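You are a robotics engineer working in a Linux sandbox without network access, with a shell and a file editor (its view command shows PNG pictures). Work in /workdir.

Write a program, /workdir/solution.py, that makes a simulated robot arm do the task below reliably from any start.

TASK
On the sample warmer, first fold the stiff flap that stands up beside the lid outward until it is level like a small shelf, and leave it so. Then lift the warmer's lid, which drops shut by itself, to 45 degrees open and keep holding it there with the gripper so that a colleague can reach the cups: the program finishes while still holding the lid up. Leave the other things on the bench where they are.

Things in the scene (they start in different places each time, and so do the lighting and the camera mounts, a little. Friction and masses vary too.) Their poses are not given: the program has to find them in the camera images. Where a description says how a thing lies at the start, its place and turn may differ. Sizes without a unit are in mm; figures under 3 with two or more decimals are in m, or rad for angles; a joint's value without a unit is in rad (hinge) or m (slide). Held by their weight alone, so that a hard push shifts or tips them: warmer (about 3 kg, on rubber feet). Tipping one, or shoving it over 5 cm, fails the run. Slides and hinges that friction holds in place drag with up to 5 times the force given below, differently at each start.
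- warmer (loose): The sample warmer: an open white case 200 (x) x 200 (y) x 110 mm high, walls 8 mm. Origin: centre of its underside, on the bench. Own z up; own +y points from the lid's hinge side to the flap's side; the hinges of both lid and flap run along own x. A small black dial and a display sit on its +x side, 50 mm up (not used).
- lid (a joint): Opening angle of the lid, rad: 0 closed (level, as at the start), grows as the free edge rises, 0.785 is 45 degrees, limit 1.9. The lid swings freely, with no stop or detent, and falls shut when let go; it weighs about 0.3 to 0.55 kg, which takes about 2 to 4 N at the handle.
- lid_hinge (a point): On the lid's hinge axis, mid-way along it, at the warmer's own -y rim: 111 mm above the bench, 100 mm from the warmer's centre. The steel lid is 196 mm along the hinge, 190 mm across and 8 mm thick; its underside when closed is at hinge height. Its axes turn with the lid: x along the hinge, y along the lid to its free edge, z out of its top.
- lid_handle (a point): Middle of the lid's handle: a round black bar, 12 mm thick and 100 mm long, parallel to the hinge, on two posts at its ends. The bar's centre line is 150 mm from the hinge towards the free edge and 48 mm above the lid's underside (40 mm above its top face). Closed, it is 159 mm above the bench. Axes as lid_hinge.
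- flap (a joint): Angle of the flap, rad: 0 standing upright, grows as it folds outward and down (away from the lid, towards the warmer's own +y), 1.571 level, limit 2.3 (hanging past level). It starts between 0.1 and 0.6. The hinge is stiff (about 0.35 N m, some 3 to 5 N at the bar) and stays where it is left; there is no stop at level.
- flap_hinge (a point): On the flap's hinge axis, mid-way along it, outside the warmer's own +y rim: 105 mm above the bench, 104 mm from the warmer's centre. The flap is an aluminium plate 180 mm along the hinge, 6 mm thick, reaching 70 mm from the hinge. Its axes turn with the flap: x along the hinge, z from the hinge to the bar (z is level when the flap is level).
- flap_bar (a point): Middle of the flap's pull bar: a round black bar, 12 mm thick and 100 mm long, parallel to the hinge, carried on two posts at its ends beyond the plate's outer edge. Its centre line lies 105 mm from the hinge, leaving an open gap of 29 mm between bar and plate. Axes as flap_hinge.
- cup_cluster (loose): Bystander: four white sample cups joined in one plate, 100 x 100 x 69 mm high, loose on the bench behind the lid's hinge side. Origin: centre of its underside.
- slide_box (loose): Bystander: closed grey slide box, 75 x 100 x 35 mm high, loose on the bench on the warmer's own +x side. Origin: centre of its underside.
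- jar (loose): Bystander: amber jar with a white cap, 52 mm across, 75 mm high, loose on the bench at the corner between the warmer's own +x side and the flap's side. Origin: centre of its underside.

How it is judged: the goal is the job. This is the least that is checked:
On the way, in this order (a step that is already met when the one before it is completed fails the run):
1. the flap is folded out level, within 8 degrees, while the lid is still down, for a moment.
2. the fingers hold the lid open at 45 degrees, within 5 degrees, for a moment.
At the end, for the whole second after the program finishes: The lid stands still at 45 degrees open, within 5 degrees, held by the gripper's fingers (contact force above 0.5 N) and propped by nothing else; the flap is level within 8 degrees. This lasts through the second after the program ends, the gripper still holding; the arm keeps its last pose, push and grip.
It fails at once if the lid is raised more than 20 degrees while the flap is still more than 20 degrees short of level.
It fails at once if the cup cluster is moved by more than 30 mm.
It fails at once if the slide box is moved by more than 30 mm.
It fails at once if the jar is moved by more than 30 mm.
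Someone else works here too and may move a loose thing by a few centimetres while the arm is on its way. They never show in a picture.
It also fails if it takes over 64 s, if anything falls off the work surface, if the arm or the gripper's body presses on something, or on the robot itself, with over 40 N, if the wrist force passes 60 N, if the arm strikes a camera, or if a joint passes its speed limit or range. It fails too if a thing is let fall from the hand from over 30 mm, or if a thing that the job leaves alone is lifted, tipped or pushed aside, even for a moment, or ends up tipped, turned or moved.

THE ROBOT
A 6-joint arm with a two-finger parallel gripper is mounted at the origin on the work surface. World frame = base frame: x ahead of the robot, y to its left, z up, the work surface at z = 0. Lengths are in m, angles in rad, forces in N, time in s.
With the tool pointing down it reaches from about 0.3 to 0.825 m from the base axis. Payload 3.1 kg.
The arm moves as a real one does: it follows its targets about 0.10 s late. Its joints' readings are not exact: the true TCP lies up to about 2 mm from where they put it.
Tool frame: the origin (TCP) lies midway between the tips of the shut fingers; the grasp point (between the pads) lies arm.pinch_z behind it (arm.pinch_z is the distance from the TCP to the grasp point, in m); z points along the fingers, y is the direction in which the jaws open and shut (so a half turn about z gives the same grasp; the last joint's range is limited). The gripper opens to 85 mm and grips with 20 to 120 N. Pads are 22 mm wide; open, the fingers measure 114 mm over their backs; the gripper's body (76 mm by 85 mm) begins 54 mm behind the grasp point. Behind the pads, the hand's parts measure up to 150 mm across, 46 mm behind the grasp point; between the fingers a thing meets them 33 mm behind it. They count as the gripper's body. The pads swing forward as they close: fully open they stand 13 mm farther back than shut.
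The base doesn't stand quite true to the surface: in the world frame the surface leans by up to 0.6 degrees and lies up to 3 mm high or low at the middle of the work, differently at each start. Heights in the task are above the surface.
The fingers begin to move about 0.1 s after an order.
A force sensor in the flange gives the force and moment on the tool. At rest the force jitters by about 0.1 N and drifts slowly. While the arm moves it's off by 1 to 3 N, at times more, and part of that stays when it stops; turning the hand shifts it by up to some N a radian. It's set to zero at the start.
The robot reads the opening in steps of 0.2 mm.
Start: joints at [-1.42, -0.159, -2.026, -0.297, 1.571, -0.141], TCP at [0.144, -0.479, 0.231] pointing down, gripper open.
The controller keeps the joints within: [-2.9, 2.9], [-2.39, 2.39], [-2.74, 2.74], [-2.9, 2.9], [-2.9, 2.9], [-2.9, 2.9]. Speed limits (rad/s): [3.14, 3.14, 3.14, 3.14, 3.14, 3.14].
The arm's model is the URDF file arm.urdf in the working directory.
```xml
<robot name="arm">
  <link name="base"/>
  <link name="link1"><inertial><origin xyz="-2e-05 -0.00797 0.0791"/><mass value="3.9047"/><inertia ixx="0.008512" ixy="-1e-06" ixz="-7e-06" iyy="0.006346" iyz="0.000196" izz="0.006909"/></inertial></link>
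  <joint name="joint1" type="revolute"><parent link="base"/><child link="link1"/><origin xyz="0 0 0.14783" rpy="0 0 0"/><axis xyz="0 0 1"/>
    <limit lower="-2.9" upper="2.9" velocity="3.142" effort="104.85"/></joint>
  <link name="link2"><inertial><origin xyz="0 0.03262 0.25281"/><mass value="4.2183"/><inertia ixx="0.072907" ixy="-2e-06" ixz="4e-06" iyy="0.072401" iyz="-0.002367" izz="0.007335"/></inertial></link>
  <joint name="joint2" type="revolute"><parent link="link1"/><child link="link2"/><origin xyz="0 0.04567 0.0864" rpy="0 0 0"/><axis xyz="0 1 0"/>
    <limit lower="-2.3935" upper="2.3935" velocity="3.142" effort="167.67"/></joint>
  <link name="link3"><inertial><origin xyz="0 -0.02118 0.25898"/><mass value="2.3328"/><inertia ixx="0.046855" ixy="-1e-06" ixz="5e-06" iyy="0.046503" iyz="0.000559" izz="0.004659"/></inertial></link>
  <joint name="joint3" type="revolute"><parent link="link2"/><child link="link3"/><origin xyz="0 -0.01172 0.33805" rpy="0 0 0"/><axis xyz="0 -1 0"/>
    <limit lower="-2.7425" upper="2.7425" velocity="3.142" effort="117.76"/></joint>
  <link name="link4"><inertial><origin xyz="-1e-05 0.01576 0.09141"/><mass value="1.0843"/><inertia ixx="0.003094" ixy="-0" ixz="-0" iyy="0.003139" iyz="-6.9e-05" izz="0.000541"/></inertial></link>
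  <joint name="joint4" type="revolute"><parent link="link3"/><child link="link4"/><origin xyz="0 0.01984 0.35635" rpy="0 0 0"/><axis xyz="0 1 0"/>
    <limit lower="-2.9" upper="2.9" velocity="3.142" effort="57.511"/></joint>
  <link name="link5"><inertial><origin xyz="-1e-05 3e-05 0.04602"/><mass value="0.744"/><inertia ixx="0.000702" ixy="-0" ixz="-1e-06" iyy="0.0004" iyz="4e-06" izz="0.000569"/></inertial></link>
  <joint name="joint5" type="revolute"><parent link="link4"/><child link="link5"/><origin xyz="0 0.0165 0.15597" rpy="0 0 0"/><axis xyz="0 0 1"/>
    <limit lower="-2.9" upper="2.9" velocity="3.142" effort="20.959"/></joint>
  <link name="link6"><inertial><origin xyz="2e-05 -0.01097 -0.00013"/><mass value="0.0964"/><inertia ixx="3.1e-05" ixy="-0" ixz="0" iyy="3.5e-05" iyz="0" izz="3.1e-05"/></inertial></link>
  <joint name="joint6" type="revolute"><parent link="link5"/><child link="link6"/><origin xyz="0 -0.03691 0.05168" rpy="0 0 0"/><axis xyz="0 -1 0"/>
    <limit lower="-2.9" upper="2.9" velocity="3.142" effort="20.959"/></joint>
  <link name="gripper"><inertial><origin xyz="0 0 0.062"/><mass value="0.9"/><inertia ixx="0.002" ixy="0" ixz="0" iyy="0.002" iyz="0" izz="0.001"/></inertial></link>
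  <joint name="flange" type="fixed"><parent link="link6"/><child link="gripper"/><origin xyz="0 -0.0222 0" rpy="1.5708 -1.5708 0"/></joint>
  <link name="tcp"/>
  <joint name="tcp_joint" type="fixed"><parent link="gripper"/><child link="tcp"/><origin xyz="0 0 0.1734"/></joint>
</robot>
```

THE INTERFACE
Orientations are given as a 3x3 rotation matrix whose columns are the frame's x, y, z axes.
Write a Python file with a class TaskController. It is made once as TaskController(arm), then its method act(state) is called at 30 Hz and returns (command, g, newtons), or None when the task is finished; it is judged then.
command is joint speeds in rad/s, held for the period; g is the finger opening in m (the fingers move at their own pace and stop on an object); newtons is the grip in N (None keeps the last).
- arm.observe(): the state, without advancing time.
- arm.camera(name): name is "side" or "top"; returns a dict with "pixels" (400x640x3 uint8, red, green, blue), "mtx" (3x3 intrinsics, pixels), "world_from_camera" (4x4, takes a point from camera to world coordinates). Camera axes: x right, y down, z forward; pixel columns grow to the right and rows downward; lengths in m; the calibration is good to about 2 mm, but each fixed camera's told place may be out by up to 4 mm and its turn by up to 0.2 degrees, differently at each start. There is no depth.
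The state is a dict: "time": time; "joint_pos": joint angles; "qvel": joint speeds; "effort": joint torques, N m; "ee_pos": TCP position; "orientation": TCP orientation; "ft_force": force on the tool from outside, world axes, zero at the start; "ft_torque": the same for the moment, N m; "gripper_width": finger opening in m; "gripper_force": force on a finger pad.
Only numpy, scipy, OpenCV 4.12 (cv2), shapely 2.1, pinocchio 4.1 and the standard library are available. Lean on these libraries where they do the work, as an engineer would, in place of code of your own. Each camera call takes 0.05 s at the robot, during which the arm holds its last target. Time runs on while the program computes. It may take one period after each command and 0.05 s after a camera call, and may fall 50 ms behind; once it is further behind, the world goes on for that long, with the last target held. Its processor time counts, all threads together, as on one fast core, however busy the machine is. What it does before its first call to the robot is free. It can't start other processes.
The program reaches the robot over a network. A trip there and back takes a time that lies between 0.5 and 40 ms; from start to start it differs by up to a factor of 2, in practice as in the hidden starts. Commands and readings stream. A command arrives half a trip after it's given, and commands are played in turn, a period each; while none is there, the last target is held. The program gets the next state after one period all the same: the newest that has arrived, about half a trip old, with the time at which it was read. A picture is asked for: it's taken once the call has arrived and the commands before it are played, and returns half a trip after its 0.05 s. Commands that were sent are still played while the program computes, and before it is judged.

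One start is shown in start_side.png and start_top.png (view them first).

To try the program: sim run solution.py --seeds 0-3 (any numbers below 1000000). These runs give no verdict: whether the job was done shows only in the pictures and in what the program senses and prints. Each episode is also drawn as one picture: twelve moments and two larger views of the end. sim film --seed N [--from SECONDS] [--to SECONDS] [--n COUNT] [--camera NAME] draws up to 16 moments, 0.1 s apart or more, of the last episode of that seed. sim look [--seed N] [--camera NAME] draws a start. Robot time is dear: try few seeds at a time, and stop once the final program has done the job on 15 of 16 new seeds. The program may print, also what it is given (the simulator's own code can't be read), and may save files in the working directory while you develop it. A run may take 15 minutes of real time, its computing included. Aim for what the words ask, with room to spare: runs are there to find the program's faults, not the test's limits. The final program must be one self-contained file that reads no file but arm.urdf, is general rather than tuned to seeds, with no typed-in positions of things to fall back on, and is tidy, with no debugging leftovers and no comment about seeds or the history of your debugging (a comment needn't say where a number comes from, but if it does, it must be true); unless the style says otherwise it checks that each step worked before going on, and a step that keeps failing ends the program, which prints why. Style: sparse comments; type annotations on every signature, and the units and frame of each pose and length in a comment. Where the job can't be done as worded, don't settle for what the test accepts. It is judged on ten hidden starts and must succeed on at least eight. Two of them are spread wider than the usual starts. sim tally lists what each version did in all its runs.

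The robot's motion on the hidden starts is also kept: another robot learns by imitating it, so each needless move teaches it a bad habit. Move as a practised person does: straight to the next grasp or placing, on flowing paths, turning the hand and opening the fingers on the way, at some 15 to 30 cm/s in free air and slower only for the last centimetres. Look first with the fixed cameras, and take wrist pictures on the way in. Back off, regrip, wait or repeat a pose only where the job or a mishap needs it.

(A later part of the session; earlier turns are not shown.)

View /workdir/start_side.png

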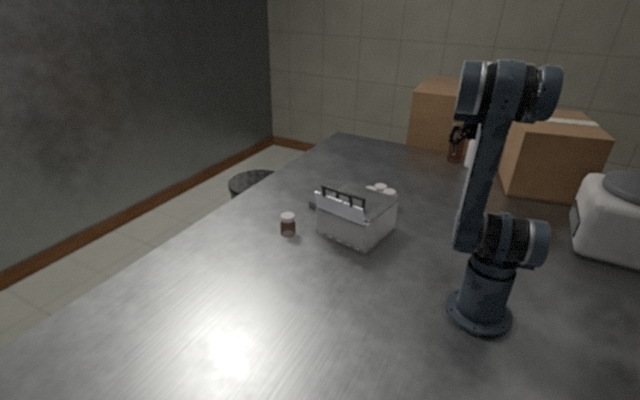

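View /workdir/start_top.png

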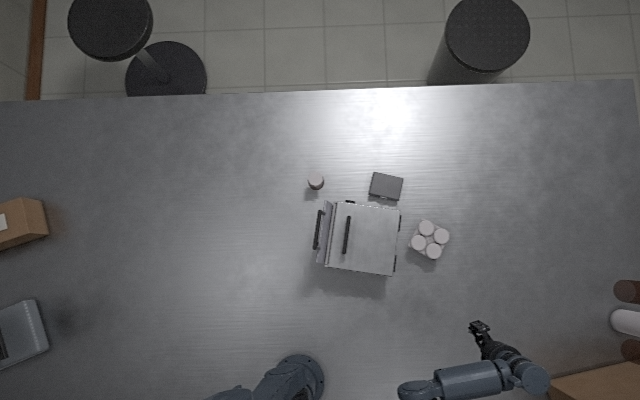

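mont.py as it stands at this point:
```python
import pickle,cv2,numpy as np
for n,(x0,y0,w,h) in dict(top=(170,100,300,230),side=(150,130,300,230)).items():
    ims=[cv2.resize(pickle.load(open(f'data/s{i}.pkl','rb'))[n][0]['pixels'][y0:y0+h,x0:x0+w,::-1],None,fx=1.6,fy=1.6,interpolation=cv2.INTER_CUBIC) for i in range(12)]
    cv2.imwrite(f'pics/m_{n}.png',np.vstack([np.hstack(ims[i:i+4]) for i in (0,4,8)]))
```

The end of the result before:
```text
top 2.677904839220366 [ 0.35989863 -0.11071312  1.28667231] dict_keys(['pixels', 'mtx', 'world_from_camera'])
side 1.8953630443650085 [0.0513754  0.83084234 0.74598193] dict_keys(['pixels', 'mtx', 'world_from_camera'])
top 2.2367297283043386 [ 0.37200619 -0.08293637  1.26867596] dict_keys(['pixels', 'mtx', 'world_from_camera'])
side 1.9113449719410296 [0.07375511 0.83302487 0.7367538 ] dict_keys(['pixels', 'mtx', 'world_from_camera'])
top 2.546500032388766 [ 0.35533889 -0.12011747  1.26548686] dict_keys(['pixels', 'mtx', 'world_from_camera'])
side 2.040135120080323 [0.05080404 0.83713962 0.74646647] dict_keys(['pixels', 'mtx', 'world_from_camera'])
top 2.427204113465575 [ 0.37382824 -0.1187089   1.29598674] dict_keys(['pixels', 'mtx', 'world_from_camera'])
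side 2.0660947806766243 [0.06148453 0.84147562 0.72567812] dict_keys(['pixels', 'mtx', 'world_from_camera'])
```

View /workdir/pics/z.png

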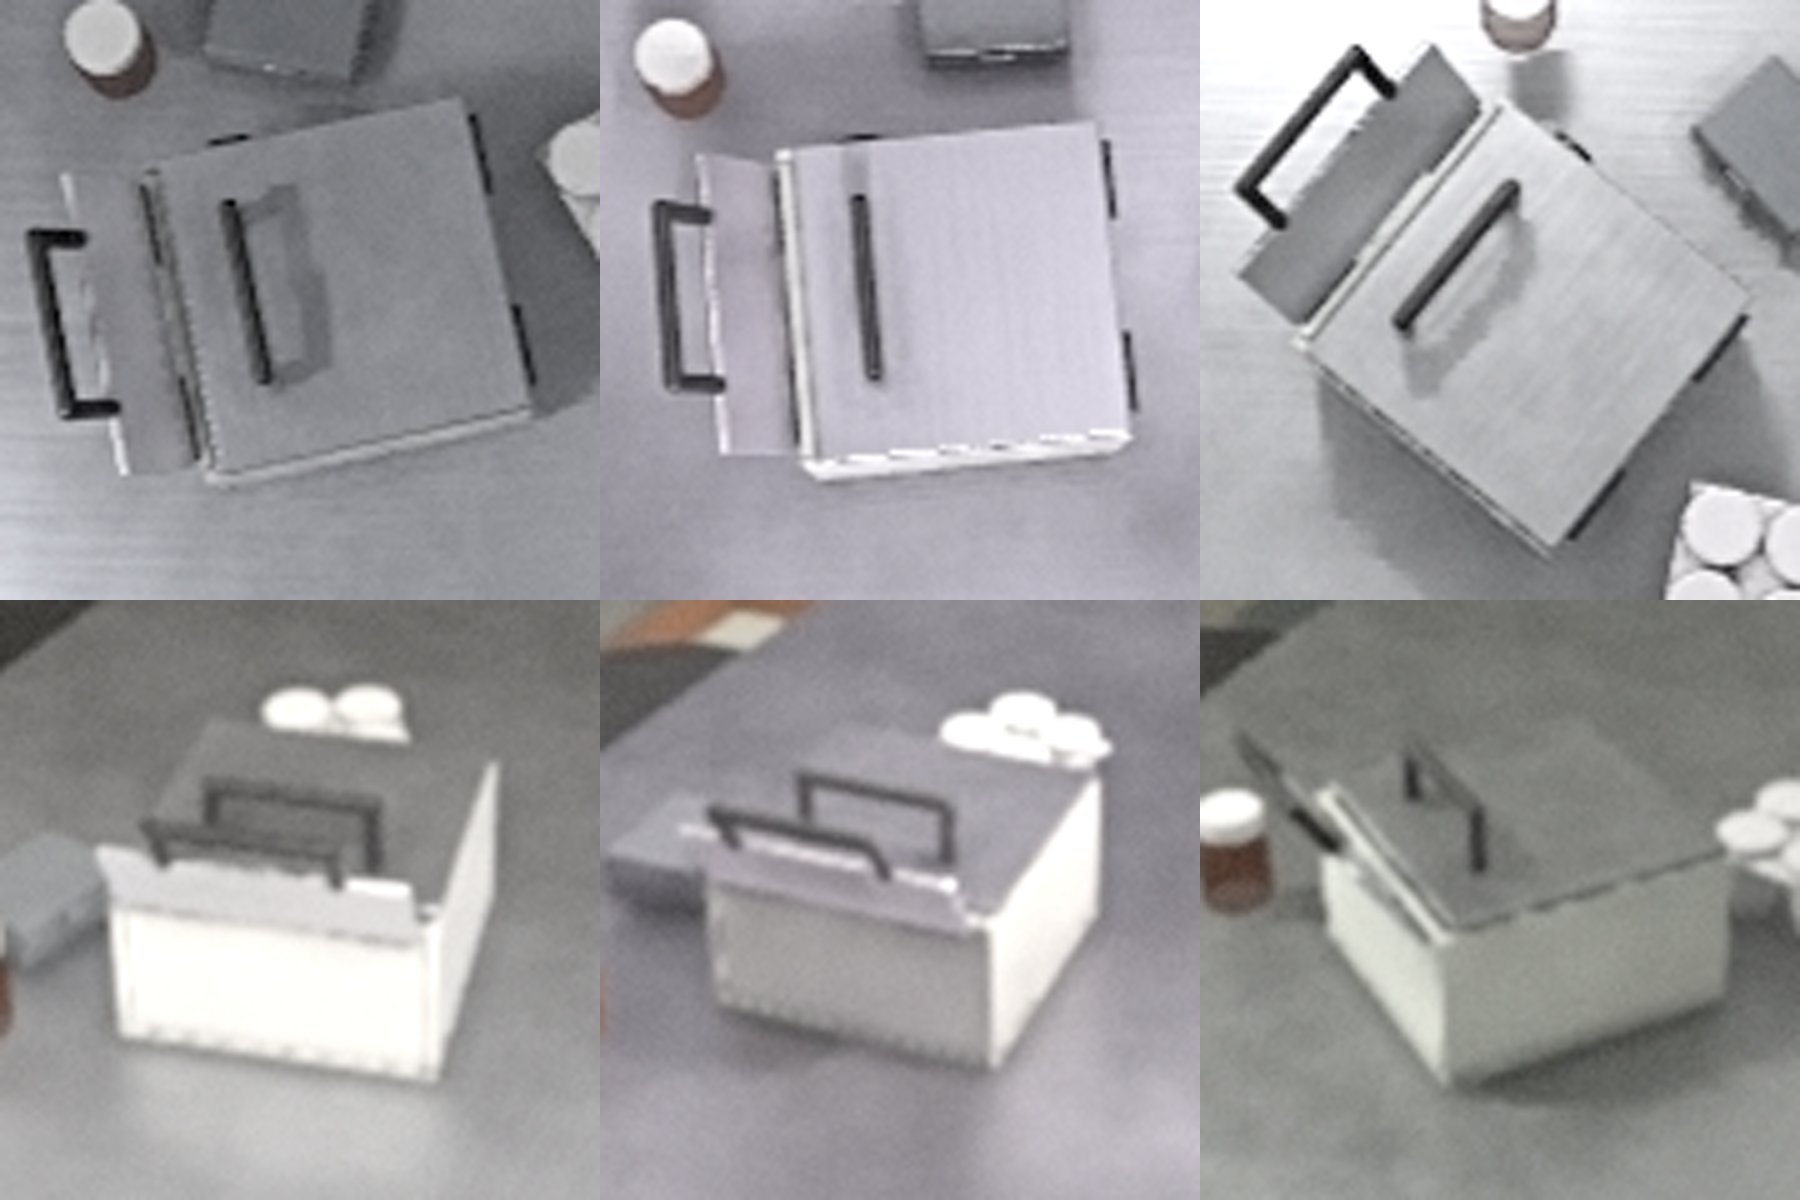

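```bash
cd /workdir; cat > p1.py <<'E'
"""Fold the sample warmer's flap level, then lift its lid to 45 degrees and hold it there.

Units: m, rad, s, N. "World" is the robot's base frame; "own" is the warmer's frame.
"""
from collections.abc import Callable, Generator
from dataclasses import dataclass

import cv2
import numpy as np
import pinocchio as pin
from scipy.interpolate import BPoly
from scipy.optimize import minimize

cv2.setNumThreads(1)

Array = np.ndarray
Command = tuple[Array, float, float]  # joint speeds (rad/s), opening (m), grip (N)

# The warmer: m, own frame unless noted.
CASE_HALF, CASE_HEIGHT = 0.100, 0.110
LID_HINGE = np.array([0.0, -0.100, 0.111])
LID_HALF, LID_EDGE, LID_TOP = 0.098, 0.090, 0.119
LID_BAR = np.array([0.0, 0.150, 0.048])  # from the lid's hinge, lid axes
FLAP_HINGE = np.array([0.0, 0.104, 0.105])
FLAP_HALF, FLAP_PLATE = 0.090, 0.070
FLAP_BAR = np.array([0.0, 0.0, 0.105])  # from the flap's hinge, flap axes
BAR_HALF, BAR_THICKNESS = 0.050, 0.012
FLAP_LEVEL, LID_OPEN = np.pi / 2, np.pi / 4  # rad


def rot_x(angle: float) -> Array:
    return pin.utils.rotate("x", float(angle))


def rot_z(angle: float) -> Array:
    return pin.utils.rotate("z", float(angle))


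def unit(vectors: Array) -> Array:
    return vectors / np.maximum(np.linalg.norm(vectors, axis=-1, keepdims=True), 1e-9)


class Outline:
    """Points along the warmer's edges and black rods.

    A pose is (x, y, z, yaw, flap): the warmer's origin (m, world) and two angles (rad).
    """

    SPACING = 0.010  # m

    def __init__(self) -> None:
        h, (_, bar_y, bar_z) = CASE_HALF, LID_HINGE + LID_BAR
        rod, reach = BAR_HALF, FLAP_BAR[2]
        # Start and end (m; own frame, or from the flap's hinge in flap axes), is a rod, is on the flap.
        lines = [
            ((-rod, bar_y, bar_z), (rod, bar_y, bar_z), True, False),
            ((-rod, 0, reach), (rod, 0, reach), True, True),
            ((-FLAP_HALF, 0, FLAP_PLATE), (FLAP_HALF, 0, FLAP_PLATE), False, True),
            ((-0.04, -h, LID_TOP), (0.04, -h, LID_TOP), False, False),
        ]
        for s in (-1, 1):
            lines += [
                ((s * rod, bar_y, LID_TOP), (s * rod, bar_y, bar_z - 0.006), True, False),
                ((s * rod, 0, FLAP_PLATE), (s * rod, 0, reach - 0.006), True, True),
                ((s * 0.045, -h - 0.003, LID_HINGE[2]), (s * 0.085, -h - 0.003, LID_HINGE[2]), True, False),
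                ((s * FLAP_HALF, 0, 0.01), (s * FLAP_HALF, 0, FLAP_PLATE), False, True),
                ((s * h, -h, CASE_HEIGHT), (s * h, h, CASE_HEIGHT), False, False),
                ((s * LID_HALF, -h, LID_TOP), (s * LID_HALF, LID_EDGE, LID_TOP), False, False),
                ((s * h, -h, 0), (s * h, h, 0), False, False),
                ((-h, s * h, 0), (h, s * h, 0), False, False),
                ((s * h, h, 0), (s * h, h, CASE_HEIGHT), False, False),
                ((s * h, -h, 0), (s * h, -h, CASE_HEIGHT), False, False),
            ]
        rows = []
        for start, end, is_rod, on_flap in lines:
            span = np.subtract(end, start)
            count = round(np.linalg.norm(span) / self.SPACING)
            rows += [(start + span * (i + 0.5) / count, span / count, is_rod, on_flap) for i in range(count)]
        self.points, self.steps, self.is_rod, self.on_flap = map(np.array, zip(*rows))

    def place(self, poses: Array, advance: float = 0.0) -> Array:
        """The points (m, world) for each pose, moved `advance` steps along their lines."""
        px, py, pz, yaw, flap = np.atleast_2d(poses).astype(np.float32).T[:, :, None]
        x, y, z = (self.points + advance * self.steps).astype(np.float32).T
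        c, s = np.cos(flap), np.sin(flap)
        y, z = (np.where(self.on_flap, float(FLAP_HINGE[1]) + c * y + s * z, y),
                np.where(self.on_flap, float(FLAP_HINGE[2]) - s * y + c * z, z))
        c, s = np.cos(yaw), np.sin(yaw)
        return np.stack([px + c * x - s * y, py + s * x + c * y, pz + z], axis=-1)

    def self_hidden(self, pose: Array, eye: Array) -> Array:
        """Which points the case, lid or flap plate hide from `eye` (m, world)."""
        points = (self.place(pose)[0] - pose[:3]) @ rot_z(pose[3])
        rays = unit((eye - pose[:3]) @ rot_z(pose[3]) - points)
        turn = rot_x(-pose[4])
        return (hits_box(points, rays, (-CASE_HALF, -CASE_HALF, 0), (CASE_HALF, CASE_HALF, CASE_HEIGHT))
                | hits_box(points, rays, (-LID_HALF, -CASE_HALF, 0), (LID_HALF, LID_EDGE, LID_TOP))
                | ~self.on_flap & hits_box((points - FLAP_HINGE) @ turn, rays @ turn,
                                           (-FLAP_HALF, -0.003, 0), (FLAP_HALF, 0.003, FLAP_PLATE)))


def hits_box(origins: Array, rays: Array, low: tuple, high: tuple) -> Array:
    """Which rays pass through the inside of the box from `low` to `high` (m, all in one frame)."""
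    faces = np.array([np.add(low, 1e-4), np.subtract(high, 1e-4)])[:, None]
    ranges = (faces - origins) / (rays + 1e-12)
    return ranges.max(axis=0).min(axis=1) > np.maximum(ranges.min(axis=0).max(axis=1), 0)


OUTLINE = Outline()


class View:
    """One picture, scoring how well warmer poses explain it."""

    def __init__(self, picture: dict, arm_balls: Array, bias: Array) -> None:
        # arm_balls: rows of centre (m, world) and radius (m); bias: calibration error (pixels).
        grey = cv2.cvtColor(picture["pixels"].astype(np.float32), cv2.COLOR_RGB2GRAY)
        self.log = np.log(grey + 25.0)
        self.eye = picture["world_from_camera"][:3, 3]  # m, world
        self.matrix = (picture["mtx"] @ np.linalg.inv(picture["world_from_camera"])[:3]).astype(np.float32)
        self.arm_balls, self.bias = arm_balls, bias
        self.fine = cv2.GaussianBlur(self.log, (0, 0), 0.7)
        self.coarse = cv2.GaussianBlur(self.log, (0, 0), 1.2)

    def project(self, points: Array) -> Array:
        """Pixels of points (m, world)."""
        h = points @ self.matrix[:, :3].T + self.matrix[:, 3]
        return (h[..., :2] / h[..., 2:] + self.bias.astype(np.float32)).astype(np.float32)

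    def probes(self, pose: Array) -> tuple[Array, Array]:
        """Each outline point's normal in the picture and its weight, zero where it is hidden."""
        points = OUTLINE.place(pose)[0]
        along = self.project(OUTLINE.place(pose, 1.0)[0]) - self.project(points)
        to_balls = self.arm_balls[:, :3] - self.eye
        depth = unit(points - self.eye) @ to_balls.T
        behind_arm = (((to_balls ** 2).sum(axis=1) - depth ** 2 < self.arm_balls[:, 3] ** 2)
                      & (depth < np.linalg.norm(points - self.eye, axis=1)[:, None])).any(axis=1)
        weights = np.minimum(np.linalg.norm(along, axis=1) / 3.0, 1.0) * np.where(OUTLINE.is_rod, 3.0, 1.0)
        weights[behind_arm | OUTLINE.self_hidden(pose, self.eye)] = 0.0
        return unit(along)[:, ::-1] * np.float32([1, -1]), weights

    def contrast(self, pixels: Array, normals: Array, coarse: bool = False) -> Array:
        """Evidence, at most 1, of a dark rod or an edge at each of the outline's pixels."""
        image = self.coarse if coarse else self.fine
        reach = normals * np.where(OUTLINE.is_rod, 3.5, 1.6 if coarse else 1.0).astype(np.float32)[:, None]
        left, middle, right = (cv2.remap(image, pixels + k * reach, None, cv2.INTER_LINEAR,
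                                         borderMode=cv2.BORDER_REPLICATE) for k in (-1, 0, 1))
        step = np.abs(left - right)
        raw = np.where(OUTLINE.is_rod, (left + right) / 2 - middle - 0.3 * step, step)
        return raw / (np.abs(raw) + 0.25)

    def score(self, poses: Array, like: Array) -> Array:
        """Coarse score of poses that lie near the pose `like`."""
        normals, weights = self.probes(like)
        return self.contrast(self.project(OUTLINE.place(poses)), normals, coarse=True) @ weights


def pose_grid(pose: Array, **offsets: Array) -> Array:
    """All poses that differ from `pose` by the given x, y (m, world), yaw and flap (rad) offsets."""
    axes = [offsets.get(name, [0.0]) for name in ("x", "y", "z", "yaw", "flap")]
    return pose + np.stack(np.meshgrid(*axes), axis=-1).reshape(-1, 5)


def best_of(views: list[View], poses: Array) -> tuple[float, Array]:
    scores = sum(view.score(poses, poses.mean(axis=0)) for view in views)
    return float(scores.max()), poses[scores.argmax()]


def refine(views: list[View], pose: Array, free_bias: bool = False) -> tuple[float, Array, Array]:
    """Best nearby fit: mean evidence, pose, and (if freed) the last view's extra bias in pixels."""
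    probes = [view.probes(pose) for view in views]
    # One unit of each variable moves the outline by about a pixel.
    basis = np.diag([0.003, 0.003, 0.0, 0.03, 0.04, 1.0, 1.0])[[0, 1, 3, 4, 5, 6][:6 if free_bias else 4]]
    n, delta = len(basis), 0.2
    stencil = delta * np.vstack([np.zeros(n), np.eye(n), -np.eye(n)])

    def cost(v: Array) -> tuple[float, Array]:
        change = (v + stencil) @ basis
        points = OUTLINE.place(pose + change[:, :5])
        total = np.zeros(len(stencil))
        for view, (normals, weights) in zip(views, probes):
            shift = change[:, None, 5:].astype(np.float32) * (view is views[-1])
            total -= view.contrast(view.project(points) + shift, normals) @ weights
        return total.mean(), (total[1:n + 1] - total[n + 1:]) / (2 * delta)

    fit = minimize(cost, np.zeros(n), jac=True, method="L-BFGS-B", bounds=[(-4, 4)] * n,
                   options={"maxfun": 20, "maxls": 5, "ftol": 1e-4})
    change = fit.x @ basis
    return -fit.fun / max(sum(w.sum() for _, w in probes), 1.0), pose + change[:5], change[5:]


def handle_guesses(top: View, count: int = 8) -> list[Array]:
    """Warmer poses that put the lid's handle on one of the darkest bars within the arm's reach."""
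    cell, handle = 0.004, LID_HINGE + LID_BAR  # m; m, own frame
    x, y = np.meshgrid(np.arange(0.2, 0.85, cell), np.arange(-0.5, 0.6, cell))  # m, world
    plan = cv2.remap(top.fine, top.project(np.dstack([x, y, np.full_like(x, handle[2])])), None,
                     cv2.INTER_LINEAR, borderMode=cv2.BORDER_REPLICATE)
    dark = np.minimum(cv2.morphologyEx(plan, cv2.MORPH_BLACKHAT, np.ones((7, 7), np.uint8)), 0.4)
    u, v = np.meshgrid(*[np.arange(-16, 17) * cell] * 2)
    yaws = np.arange(0, np.pi, np.pi / 36)
    responses = []
    for yaw in yaws:
        along, across = u * np.cos(yaw) + v * np.sin(yaw), (v * np.cos(yaw) - u * np.sin(yaw)) / 0.008
        kernel = (np.abs(along) < BAR_HALF + 0.005) * (1 - across ** 2) * np.exp(-across ** 2 / 2)
        responses.append(cv2.filter2D(dark, -1, kernel.astype(np.float32)))
    strength, turn = np.max(responses, axis=0), yaws[np.argmax(responses, axis=0)]
    peaks = np.flatnonzero(strength == cv2.dilate(strength, np.ones((7, 7), np.uint8)))
    return [np.array([x.flat[i] + handle[1] * np.sin(yaw), y.flat[i] - handle[1] * np.cos(yaw), 0, yaw, 0])
            for i in peaks[np.argsort(-strength.flat[peaks])[:count]]
            for yaw in (turn.flat[i], turn.flat[i] - np.pi)]


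def find_warmer(top: View, side: View) -> tuple[float, Array]:
    """Evidence and pose from a search of the whole bench. Also sets both views' biases."""
    rough = [best_of([top], pose_grid(guess, flap=np.arange(0, 0.75, 0.05), yaw=[-0.03, 0, 0.03]))
             for guess in handle_guesses(top)]
    nudge = np.array([-1.0, 0.0, 1.0])
    fits = [refine([top], best_of([top], pose_grid(pose, x=0.004 * nudge, y=0.004 * nudge,
                                                   yaw=0.03 * nudge, flap=0.05 * nudge))[1])
            for _, pose in sorted(rough, key=lambda fit: -fit[0])[:3]]
    pose = max(fits, key=lambda fit: fit[0])[1]

    shifts = np.mgrid[-5:6, -5:6].reshape(2, -1).T.astype(np.float32)  # pixels
    normals, weights = side.probes(pose)
    scores = side.contrast(side.project(OUTLINE.place(pose)) + shifts[:, None], normals, coarse=True) @ weights
    side.bias = side.bias + shifts[scores.argmax()]
    evidence, pose, extra = refine([top, side], pose, free_bias=True)

    # Share the cameras' disagreement between their calibrations and the bench's height.
    around = pose[:3] + [0, 0, CASE_HEIGHT] + 0.01 * np.vstack([np.zeros(3), np.eye(3)])  # m, world
    slopes = np.vstack([(view.project(around[1:]) - view.project(around[:1])).T / 0.01 for view in (top, side)])
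    biases = np.concatenate([top.bias, side.bias + extra])
    move = np.linalg.lstsq(np.vstack([slopes, [0, 0, 1 / 0.0022]]), np.append(biases, 0), rcond=None)[0]
    top.bias, side.bias = (biases - slopes @ move).reshape(2, 2)
    return evidence, pose + np.append(move, [0, 0])


def track_warmer(views: list[View], pose: Array, enough: float) -> tuple[float, Array]:
    """Evidence and pose near the last known one; the search widens if the evidence is not `enough`."""
    fits = [refine(views, pose)]
    if fits[0][0] < enough:
        slide = np.arange(-0.066, 0.067, 0.006)  # m, world
        rough = [best_of(views, pose_grid(pose, x=slide, y=slide, yaw=[yaw])) for yaw in np.arange(-4, 5) * 0.07]
        fits += [refine(views, guess) for _, guess in sorted(rough, key=lambda fit: -fit[0])[:3]]
    return max(fits, key=lambda fit: fit[0])[:2]
E
cat > viz.py <<'E'
import cv2,numpy as np
def draw(S,view,pic,pose,txt='',k=3,r=65):
    px=view.project(S.OUTLINE.place(pose))[0]; _,w=view.probes(pose)
    c=((px.max(0)+px.min(0))/2).astype(int)
    im=cv2.getRectSubPix(np.ascontiguousarray(pic['pixels'][:,:,::-1]),(2*r+1,2*r+1),(float(c[0]),float(c[1])))
    im=cv2.resize(im,None,fx=k,fy=k,interpolation=cv2.INTER_CUBIC)
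    for p,ww,rod in zip(px,w,S.OUTLINE.is_rod):
        if ww>0: cv2.circle(im,tuple(np.round((p-c+r+.5)*k-.5).astype(int).tolist()),1,(0,0,255) if rod else (0,255,0),-1)
    cv2.putText(im,txt,(4,16),0,.5,(0,255,255),1)
    return im
E
cat > t1.py <<'E'
import pickle,cv2,numpy as np,time,p1 as S
from viz import draw
np.set_printoptions(precision=4,suppress=True,linewidth=200)
ims=[]
for i in range(12):
    d=pickle.load(open(f'data/s{i}.pkl','rb'))
    for j in (1,0):
        t=time.process_time()
        V=[S.View(d[n][j],np.zeros((0,4)),np.zeros(2)) for n in('top','side')]
        e,p=S.find_warmer(*V)
        print(i,round(e,3),p,V[0].bias,V[1].bias,round(time.process_time()-t,3))
    for v in V:
        r=S.refine([v],p); print('      ',round(r[0],3),r[1]-p)
    ims+=[draw(S,v,d[n][0],p,str(i),k=2.5) for v,n in zip(V,('top','side'))]
cv2.imwrite('pics/fit.png',np.vstack([np.hstack(ims[i:i+6]) for i in range(0,24,6)]))
E
OMP_NUM_THREADS=1 python t1.py
```

View /workdir/pics/fit.png

```text
0 0.429 [ 0.5178 -0.0417 -0.0007  0.2315  0.5233] [ 0.2797 -0.0912] [-0.0363  0.5547] 0.161
0 0.429 [ 0.5179 -0.0417 -0.0008  0.2321  0.5252] [ 0.3146 -0.0466] [-0.0929  0.576 ] 0.125
       0.476 [-0.0001  0.0001  0.     -0.0021 -0.0018]
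       0.381 [ 0.0006 -0.0001  0.      0.0096  0.0064]
1 0.42 [0.4898 0.0793 0.0003 0.2434 0.1481] [-0.1003  0.0419] [ 0.002  -0.1755] 0.139
1 0.419 [0.4898 0.0793 0.0003 0.243  0.1487] [-0.1014  0.0813] [-0.0316 -0.2058] 0.133
       0.46 [-0.0001  0.0002  0.      0.002  -0.011 ]
       0.379 [ 0.0003 -0.0008  0.     -0.0033  0.0187]
2 0.406 [ 0.454  -0.145  -0.0002 -0.3802  0.5657] [0.2181 0.4268] [-0.5372  0.0549] 0.127
2 0.405 [ 0.4541 -0.145  -0.0002 -0.3804  0.564 ] [0.2218 0.4203] [-0.5327  0.0678] 0.122
       0.418 [ 0.      0.0001  0.     -0.0051 -0.0042]
       0.397 [ 0.001  -0.0006  0.      0.0185  0.0086]
3 0.445 [ 0.4514 -0.2591 -0.0008  0.2271  0.2671] [0.3333 0.1275] [-0.305   0.6574] 0.125
3 0.443 [ 0.4513 -0.2592 -0.0008  0.2258  0.2689] [0.3342 0.1195] [-0.2972  0.6665] 0.12
       0.494 [-0.0003  0.0007  0.      0.0046 -0.0197]
       0.41 [ 0.0009 -0.0035  0.      0.0031  0.048 ]
4 0.461 [ 0.5652 -0.0976 -0.0001  0.0634  0.5915] [0.1706 0.2443] [-0.3186  0.0602] 0.124
4 0.461 [ 0.5652 -0.0975 -0.0001  0.0638  0.5918] [0.1649 0.2425] [-0.3139  0.0515] 0.13
       0.494 [ 0.0004  0.0006  0.      0.0017 -0.0184]
       0.427 [ 0.0008 -0.0013  0.      0.0059  0.0134]
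5 0.396 [ 0.4943 -0.0662 -0.0001  0.002   0.2716] [0.2762 0.5931] [-0.6751 -0.0145] 0.124
5 0.397 [ 0.4943 -0.0662 -0.      0.002   0.2693] [0.2436 0.5866] [-0.6552 -0.0647] 0.125
       0.481 [ 0.0002 -0.      0.     -0.0021  0.0009]
       0.318 [ 0.0006  0.0003  0.      0.0062 -0.0341]
6 0.437 [ 0.4667 -0.1199  0.0009  0.075   0.1478] [-0.1897  0.4427] [-0.3477 -0.7506] 0.118
6 0.437 [ 0.4665 -0.1198  0.0009  0.0744  0.1475] [-0.2269  0.3686] [-0.2561 -0.7625] 0.125
       0.452 [ 0.0002  0.0009  0.      0.0011 -0.0213]
       0.44 [ 0.0005 -0.0025  0.      0.0034  0.0539]
7 0.446 [ 0.52   -0.0983 -0.0001 -0.64    0.5758] [0.275  0.6074] [-0.7112 -0.0093] 0.129
7 0.446 [ 0.5194 -0.0981  0.0001 -0.6456  0.5816] [0.2114 0.639 ] [-0.7172 -0.1553] 0.13
       0.521 [-0.0001 -0.      0.      0.0013 -0.0009]
       0.355 [ 0.      0.      0.     -0.003  -0.0002]
8 0.421 [ 0.4578 -0.0025  0.0003  0.059   0.2278] [-0.0889  0.171 ] [-0.11   -0.2669] 0.125
8 0.42 [ 0.4578 -0.0026  0.0006  0.0581  0.222 ] [-0.1984  0.18  ] [-0.0693 -0.4503] 0.128
       0.51 [-0.0002 -0.0001  0.     -0.0043  0.0054]
       0.349 [ 0.0007  0.0012  0.      0.0117 -0.007 ]
9 0.394 [ 0.5472 -0.0958 -0.0047  0.4535  0.2512] [ 1.6378 -0.6879] [-0.1808  3.8758] 0.125
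9 0.396 [ 0.5471 -0.0958 -0.0047  0.454   0.2491] [ 1.6251 -0.6897] [-0.1725  3.8523] 0.126
       0.463 [-0.0001 -0.0001  0.     -0.0015 -0.0013]
       0.335 [ 0.0035 -0.0003  0.      0.0348  0.0409]
10 0.382 [ 0.5296 -0.0278 -0.0002 -0.0826  0.1682] [0.5105 0.9949] [-1.1365 -0.1092] 0.124
10 0.383 [ 0.5296 -0.0279 -0.0002 -0.0823  0.1689] [0.5231 1.0306] [-1.1743 -0.1224] 0.128
       0.45 [ 0.0001  0.0006  0.      0.0003 -0.0099]
       0.327 [ 0.0001 -0.0004  0.      0.0033  0.0052]
11 0.442 [ 0.4519 -0.1756  0.0002 -0.2263  0.4433] [0.5265 1.6334] [-1.8536 -0.2687] 0.13
11 0.439 [ 0.4522 -0.1759  0.0003 -0.2258  0.4408] [0.4813 1.635 ] [-1.835  -0.3605] 0.124
       0.516 [ 0.0003  0.0006  0.      0.0007 -0.0193]
       0.36 [ 0.0004 -0.0009  0.      0.0071  0.0123]
```

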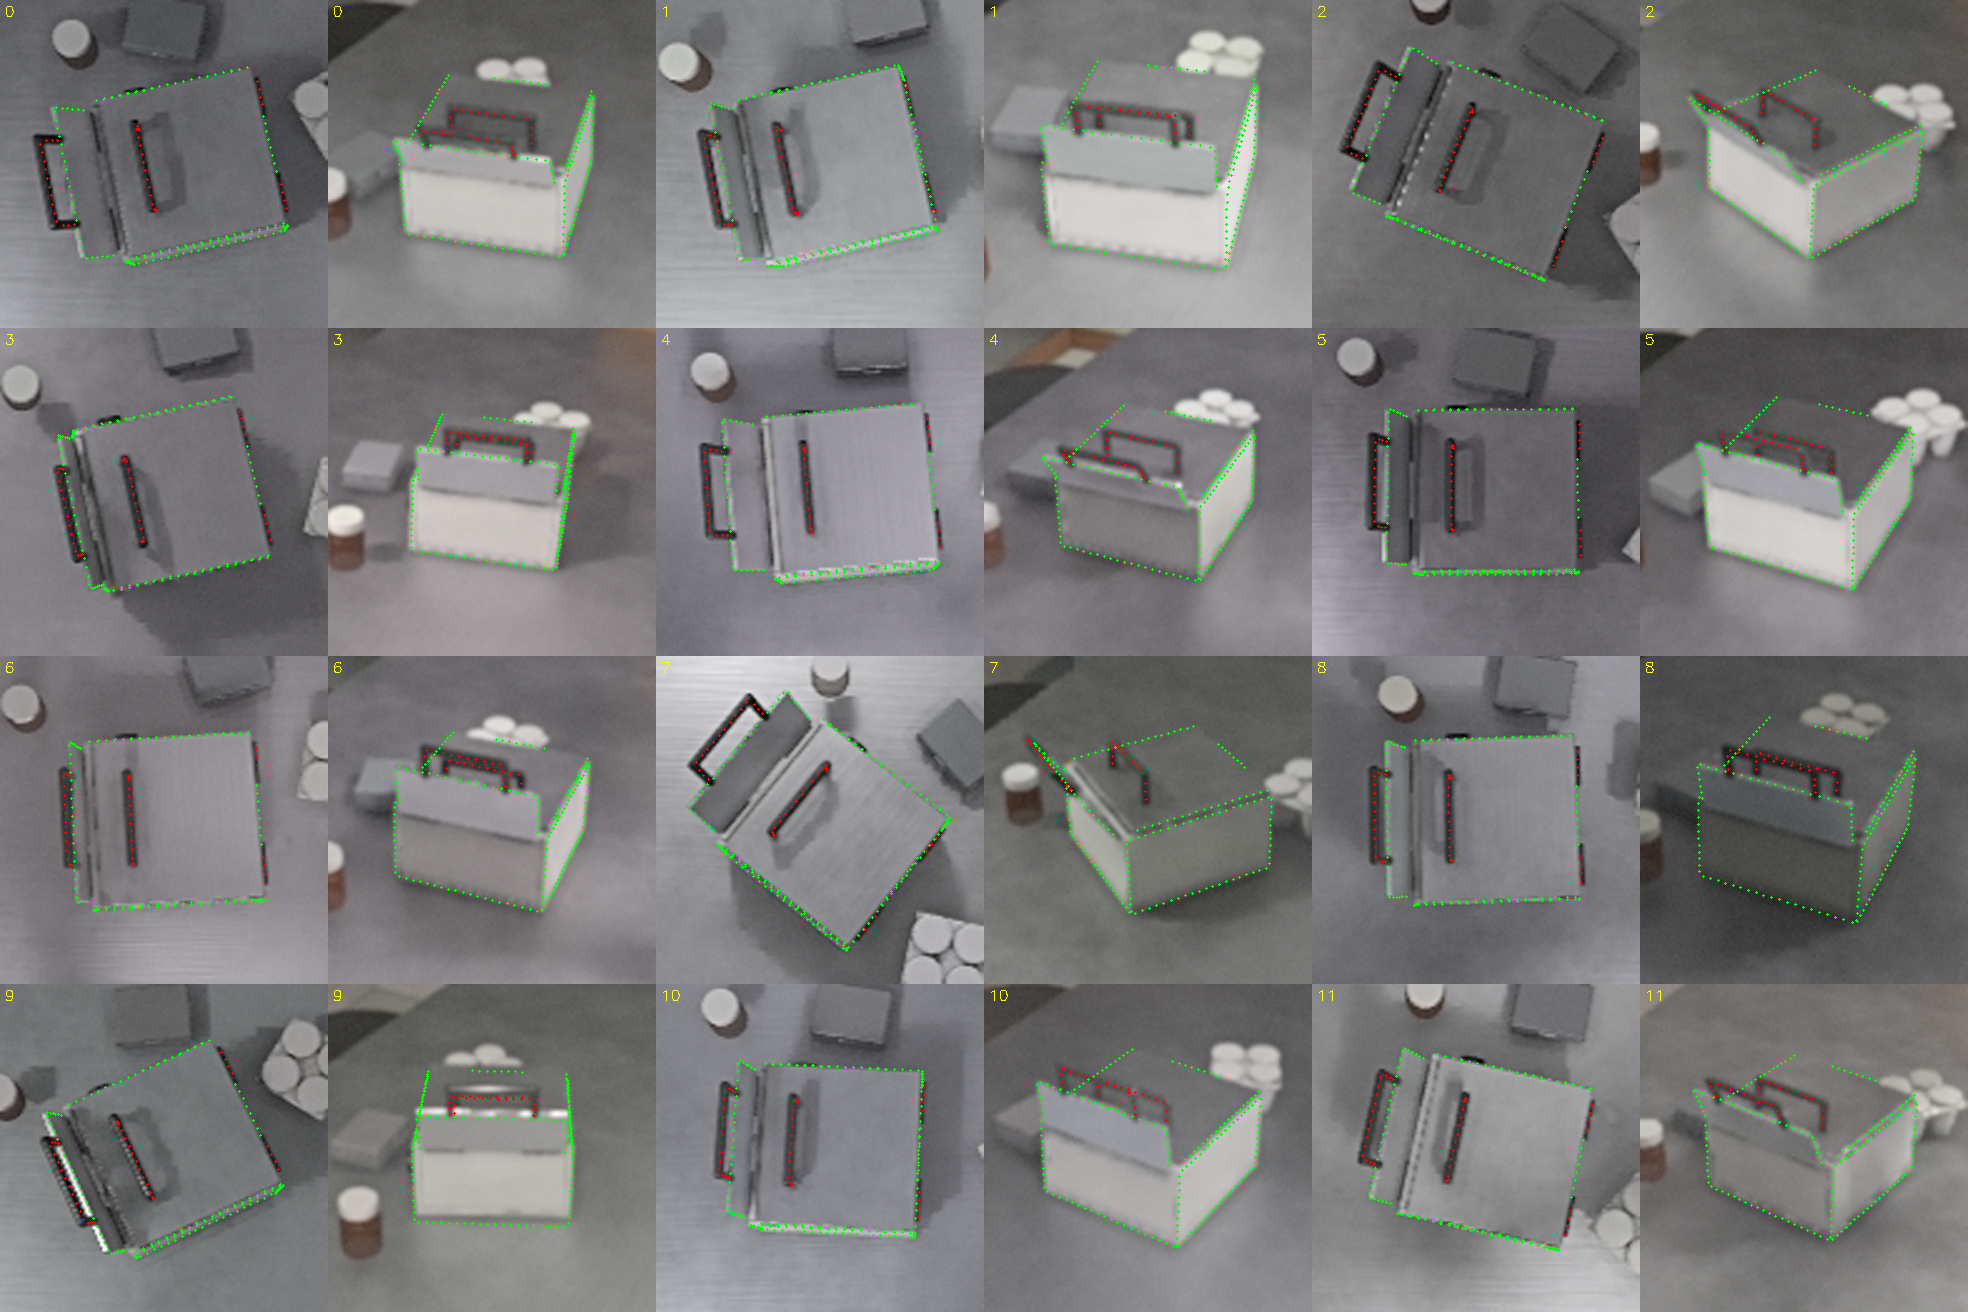

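```bash
cd /workdir; python - <<'E'
s=open('p1.py').read()
s=s.replace("arm_balls: Array, bias: Array) -> None:","arm_balls: Array, bias: Array, rod_weight: float) -> None:")
s=s.replace("self.arm_balls, self.bias = arm_balls, bias","self.arm_balls, self.bias, self.rod_weight = arm_balls, bias, rod_weight")
s=s.replace("""1.0) * np.where(OUTLINE.is_rod, 3.0, 1.0)
""","""1.0)
        weights[OUTLINE.is_rod] *= self.rod_weight
""")
s=s.replace("self.log = np","log = np").replace("self.log,","log,")
open('p1.py','w').write(s)
E
sed -i "s/np.zeros(2)) for n in('top','side')/np.zeros(2),w) for n,w in(('top',3),('side',1))/" t1.py; OMP_NUM_THREADS=1 python t1.py | grep -v '^ ' | awk 'NR%2'
cat > p2.py <<'E'


PERIOD = 1 / 30  # s
ROD_WEIGHTS = {"top": 3.0, "side": 1.0}  # from the side the rods overlap and glint
MIN_EVIDENCE = 0.22
JOINT_SPEED = 2.4  # rad/s
TRAVEL_SPEED, NEAR_SPEED, SWING_SPEED = 0.30, 0.12, 0.10  # m/s
HOVER = 0.050  # m from a bar to the grasp point, along the fingers
OPENING, RELEASE = 0.044, 0.028  # m
GRIP = 40.0  # N
ATTEMPTS = 3


class StepFailed(Exception):
    pass


def bar_in_own(part: str, angle: float) -> tuple[Array, Array]:
    """Hinge and middle of the bar (m, own frame) of the "flap" or "lid" at a joint angle (rad)."""
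    if part == "flap":
        return FLAP_HINGE, FLAP_HINGE + rot_x(-angle) @ FLAP_BAR
    return LID_HINGE, LID_HINGE + rot_x(angle) @ LID_BAR


def progress(length: float, speed: float, ramp: float = 0.4) -> Array:
    """Share of a path (m) done after each period, at `speed` (m/s) with smooth ramps (s)."""
    cruise = np.ones(max(round(length / speed / PERIOD), 1))
    done = np.cumsum(np.convolve(cruise, np.hanning(round(ramp / PERIOD) + 2)[1:-1]))
    return done / done[-1]


class TaskController:
    def __init__(self, arm: object) -> None:
        self.arm = arm
        self.model = pin.buildModelFromUrdf("arm.urdf")
        self.data = self.model.createData()
        self.tcp = self.model.getFrameId("tcp")
        self.tcp_to_grasp = pin.SE3(np.eye(3), np.array([0.0, 0.0, -arm.pinch_z]))  # m, tool frame
        self.state: dict = {}
        self.q = np.zeros(6)  # commanded joint angles, rad
        self.opening = OPENING  # m
        self.warmer = np.zeros(5)  # pose as in Outline
        self.biases = {name: np.zeros(2) for name in ROD_WEIGHTS}  # pixels
        self.first_evidence = 0.0
        self.down = np.diag([1.0, -1.0, -1.0])  # the hand pointing down, own frame
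        self.script = self.job()

    def act(self, state: dict) -> Command | None:
        self.state = state
        try:
            return next(self.script, None)
        except StepFailed as reason:
            print(f"Stopped: {reason}")
            return None

    def job(self) -> Generator[Command, None, None]:
        self.q = np.array(self.state["joint_pos"])
        self.survey()
        yield from self.fold_flap()
        yield from self.lift_lid()

    def fold_flap(self):
        tilt = self.warmer[4] - 0.55
        here = self.hand().translation
        goal = self.grasp_pose("flap", self.warmer[4], tilt, HOVER)
        end = goal.translation
        yield from self.travel([here + 0.2 * (end - here) + [0, 0, 0.05], end + 0.2 * (here - end) + [0, 0, 0.05]], goal, TRAVEL_SPEED)
        self.look()
        yield from self.travel([], self.grasp_pose("flap", self.warmer[4], tilt), NEAR_SPEED)
        yield from self.swing("flap", (self.warmer[4], FLAP_LEVEL), (tilt, 0.6))
        self.opening = RELEASE
        for _ in range(7):
            yield self.command(self.hand())

    def lift_lid(self):
        tilt = 0.25
        here = self.hand()
        goal = self.grasp_pose("lid", 0, tilt, HOVER)
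        yield from self.travel([here.translation - 0.08 * here.rotation[:, 2], goal.translation - 0.04 * goal.rotation[:, 2] + 0.4 * (here.translation - goal.translation) * [1, 1, 0]], goal, TRAVEL_SPEED*.8, OPENING)
        self.warmer[4] = FLAP_LEVEL
        self.look()
        yield from self.travel([], self.grasp_pose("lid", 0, tilt), NEAR_SPEED)
        yield from self.swing("lid", (0, LID_OPEN), (tilt, tilt - LID_OPEN))
        for _ in range(7):
            yield self.command(self.hand())

    def swing(self, part, angles, tilts):
        rest = self.state["ft_force"].copy()
        give = np.zeros(3)
        for k in range(18):
            self.opening = max(0.0, 0.026 - 0.0015 * k) if k < 11 else 0.0
            pose = self.grasp_pose(part, angles[0], tilts[0])
            jaw = pose.rotation[:, 1]
            give += jaw * self.comply((self.state["ft_force"] - rest) @ jaw, 1.5)
            self.give = give
            yield self.command(pin.SE3(pose.rotation, pose.translation + give))
        hinge, bar = bar_in_own(part, 0.0)
        for s in progress(abs(angles[1] - angles[0]) * np.linalg.norm(bar - hinge), SWING_SPEED):
            angle = np.interp(s, (0, 1), angles)
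            pose = self.grasp_pose(part, angle, np.interp(s, (0, 1), tilts))
            radial = rot_z(self.warmer[3]) @ unit(bar_in_own(part, angle)[1] - hinge)
            give += radial * self.comply((self.state["ft_force"] - rest) @ radial, 3.0)
            self.dbg = (part, angle, radial)
            yield self.command(pin.SE3(pose.rotation, pose.translation + give))
        self.dbg = None

    def comply(self, force, slack):
        return np.clip(0.0006 * (force - np.clip(force, -slack, slack)), -0.02, 0.02) * PERIOD

    def travel(self, via, goal, speed, opening=None):
        start = self.hand()
        path = BPoly(np.array([start.translation, *via, goal.translation])[:, None], [0, 1])(np.linspace(0, 1, 200))
        along = np.append(0, np.cumsum(np.linalg.norm(np.diff(path, axis=0), axis=1)))
        turn = pin.log3(start.rotation.T @ goal.rotation)
        for s in progress(along[-1], speed):
            if opening and s > 0.3: self.opening = opening
            point = np.array([np.interp(s * along[-1], along, axis) for axis in path.T])
            yield self.command(pin.SE3(start.rotation @ pin.exp3(turn * s * s * (3 - 2 * s)), point))

    def grasp_pose(self, part: str, angle: float, tilt: float, back: float = 0.0) -> pin.SE3:
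        yaw = rot_z(self.warmer[3])
        rotation = yaw @ rot_x(-tilt) @ self.down
        return pin.SE3(rotation, self.warmer[:3] + yaw @ bar_in_own(part, angle)[1] - back * rotation[:, 2])

    def hand(self, q=None) -> pin.SE3:
        pin.framesForwardKinematics(self.model, self.data, self.q if q is None else q)
        return self.data.oMf[self.tcp] * self.tcp_to_grasp

    def command(self, goal: pin.SE3) -> Command:
        q, target = self.q.copy(), goal * self.tcp_to_grasp.inverse()
        for _ in range(3):
            pin.framesForwardKinematics(self.model, self.data, q)
            error = pin.log6(self.data.oMf[self.tcp].actInv(target)).vector
            jacobian = pin.computeFrameJacobian(self.model, self.data, q, self.tcp)
            q += np.linalg.solve(jacobian.T @ jacobian + 1e-5 * np.eye(6), jacobian.T @ error)
        speeds = (q - self.q) / PERIOD
        speeds /= max(np.abs(speeds).max() / JOINT_SPEED, 1.0)
        self.q = self.q + speeds * PERIOD
        return speeds, self.opening, GRIP

    def views(self) -> list[View]:
        pictures = {name: self.arm.camera(name) for name in ROD_WEIGHTS}
        pin.framesForwardKinematics(self.model, self.data, np.array(self.arm.observe()["joint_pos"]))
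        joints = [placement.translation for placement in self.data.oMi][2:]
        balls = [[*point, 0.065] for a, b in zip(joints, joints[1:]) for point in np.linspace(a, b, 8)]
        for across, back, radius in [(0, 0.12, 0.05), (0, 0.08, 0.045), (0.04, 0.065, 0.035), (0.025, 0.02, 0.025)]:
            balls += [[*self.data.oMf[self.tcp].act(np.array([0, s * across, -back])), radius] for s in (-1, 1)]
        self.pictures = pictures
        return [View(pictures[name], np.array(balls), self.biases[name], ROD_WEIGHTS[name]) for name in pictures]

    def survey(self) -> None:
        views = self.views()
        self.first_evidence, self.warmer = find_warmer(*views)
        self.biases = {name: view.bias for name, view in zip(ROD_WEIGHTS, views)}

    def look(self) -> None:
        self.evidence, self.warmer = track_warmer(self.views(), self.warmer, 0.75 * self.first_evidence)
E
cat > dev_tail.py <<'E'

import pickle
np.set_printoptions(precision=4,suppress=True,linewidth=200)
_Base=TaskController
class TaskController(_Base):
    def __init__(s,arm):
        super().__init__(arm); s.log=[]; s.looks=[]; s.dbg=None; s.give=np.zeros(3)
    def views(s):
        v=super().views(); s.looks.append([s.state['time'],s.pictures,v[0].arm_balls,s.warmer.copy()]); return v
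    def survey(s):
        super().survey(); s.looks[-1]+=[s.warmer.copy(),dict(s.biases)]; print('survey',round(s.first_evidence,3),s.warmer)
    def look(s):
        super().look(); s.looks[-1]+=[s.warmer.copy(),dict(s.biases)]; print('look t=%.2f ev %.3f'%(s.state['time'],s.evidence),s.warmer-s.looks[-1][3])
    def act(s,st):
        r=super().act(st)
        s.log.append(dict(st,q=s.q.copy(),cmd=(s.hand()*s.tcp_to_grasp.inverse()).translation.copy(),dbg=s.dbg,give=s.give.copy(),g=s.opening,w=s.warmer.copy()))
        if r is None:
            n='%05d'%(abs(s.looks[0][1]['top']['world_from_camera'][0,3])*1e7%1e5); print('log',n)
            pickle.dump((s.log,s.looks),open(f'data/r{n}.pkl','wb'))
        return r
E
cat p1.py p2.py dev_tail.py > dev.py; sim run dev.py --seeds 0-1
```

```text
0 0.447 [ 0.5179 -0.0418 -0.0005  0.2311  0.5204] [ 0.2119 -0.0298] [-0.064   0.3864] 0.165
1 0.422 [0.4898 0.079  0.0006 0.2436 0.1462] [-0.2306  0.1025] [-0.0007 -0.4078] 0.142
2 0.403 [ 0.4542 -0.145   0.     -0.3817  0.5618] [0.1613 0.4542] [-0.5336 -0.0811] 0.127
3 0.451 [ 0.4515 -0.2588 -0.0006  0.2282  0.2569] [0.3227 0.2432] [-0.4204  0.5331] 0.128
4 0.45 [ 0.5654 -0.0979  0.0005  0.061   0.5782] [-0.0272  0.4146] [-0.3802 -0.4888] 0.126
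5 0.433 [ 0.4943 -0.0664  0.0001  0.0028  0.2694] [0.2012 0.614 ] [-0.6633 -0.1591] 0.136
6 0.433 [ 0.4667 -0.1192  0.0009  0.0775  0.1354] [-0.2008  0.424 ] [-0.3236 -0.7565] 0.129
7 0.449 [ 0.5194 -0.0978  0.0001 -0.6459  0.5741] [0.2393 0.741 ] [-0.8291 -0.1909] 0.128
8 0.414 [ 0.4581 -0.0031  0.0011  0.0588  0.2207] [-0.3682  0.2533] [-0.0578 -0.7775] 0.127
9 0.397 [ 0.5478 -0.0982 -0.0023  0.4534  0.2429] [ 0.7987 -0.3197] [-0.1033  1.8738] 0.129
10 0.4 [ 0.5296 -0.028  -0.     -0.083   0.1641] [0.4599 1.0123] [-1.1247 -0.2099] 0.131
11 0.44 [ 0.4521 -0.1758  0.0006 -0.2268  0.4313] [0.363  1.7257] [-1.871  -0.6684] 0.124
seed 0: ran (12.16 s, 0.17 s of it while the program computed)
  peaks (forces smoothed over 0.04 s; joint_speed as a share of its limit): {'wrist_N': 20.09, 'joint_speed': 0.26}
  printed:
    survey 0.446 [ 0.5179 -0.0418 -0.0005  0.2316  0.5203]
    look t=2.92 ev 0.416 [ 0.0002  0.0004  0.      0.0022 -0.0228]
    look t=7.48 ev 0.386 [ 0.0007 -0.0015  0.     -0.0103 -0.05  ]
    log 98986
seed 1: ran (12.77 s, 0.15 s of it while the program computed)
  peaks (forces smoothed over 0.04 s; joint_speed as a share of its limit): {'wrist_N': 14.69, 'joint_speed': 0.24}
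  printed:
    survey 0.421 [0.4898 0.0789 0.0006 0.2444 0.1462]
    look t=3.08 ev 0.392 [ 0.0001  0.0006  0.     -0.0014  0.004 ]
    look t=8.07 ev 0.362 [ 0.0002 -0.0007  0.     -0.0065  0.0149]
    log 20061
seed 0 drawn, picture: /workdir/pics/film_14_0.png
seed 1 drawn, picture: /workdir/pics/film_14_1.png
2 run
```

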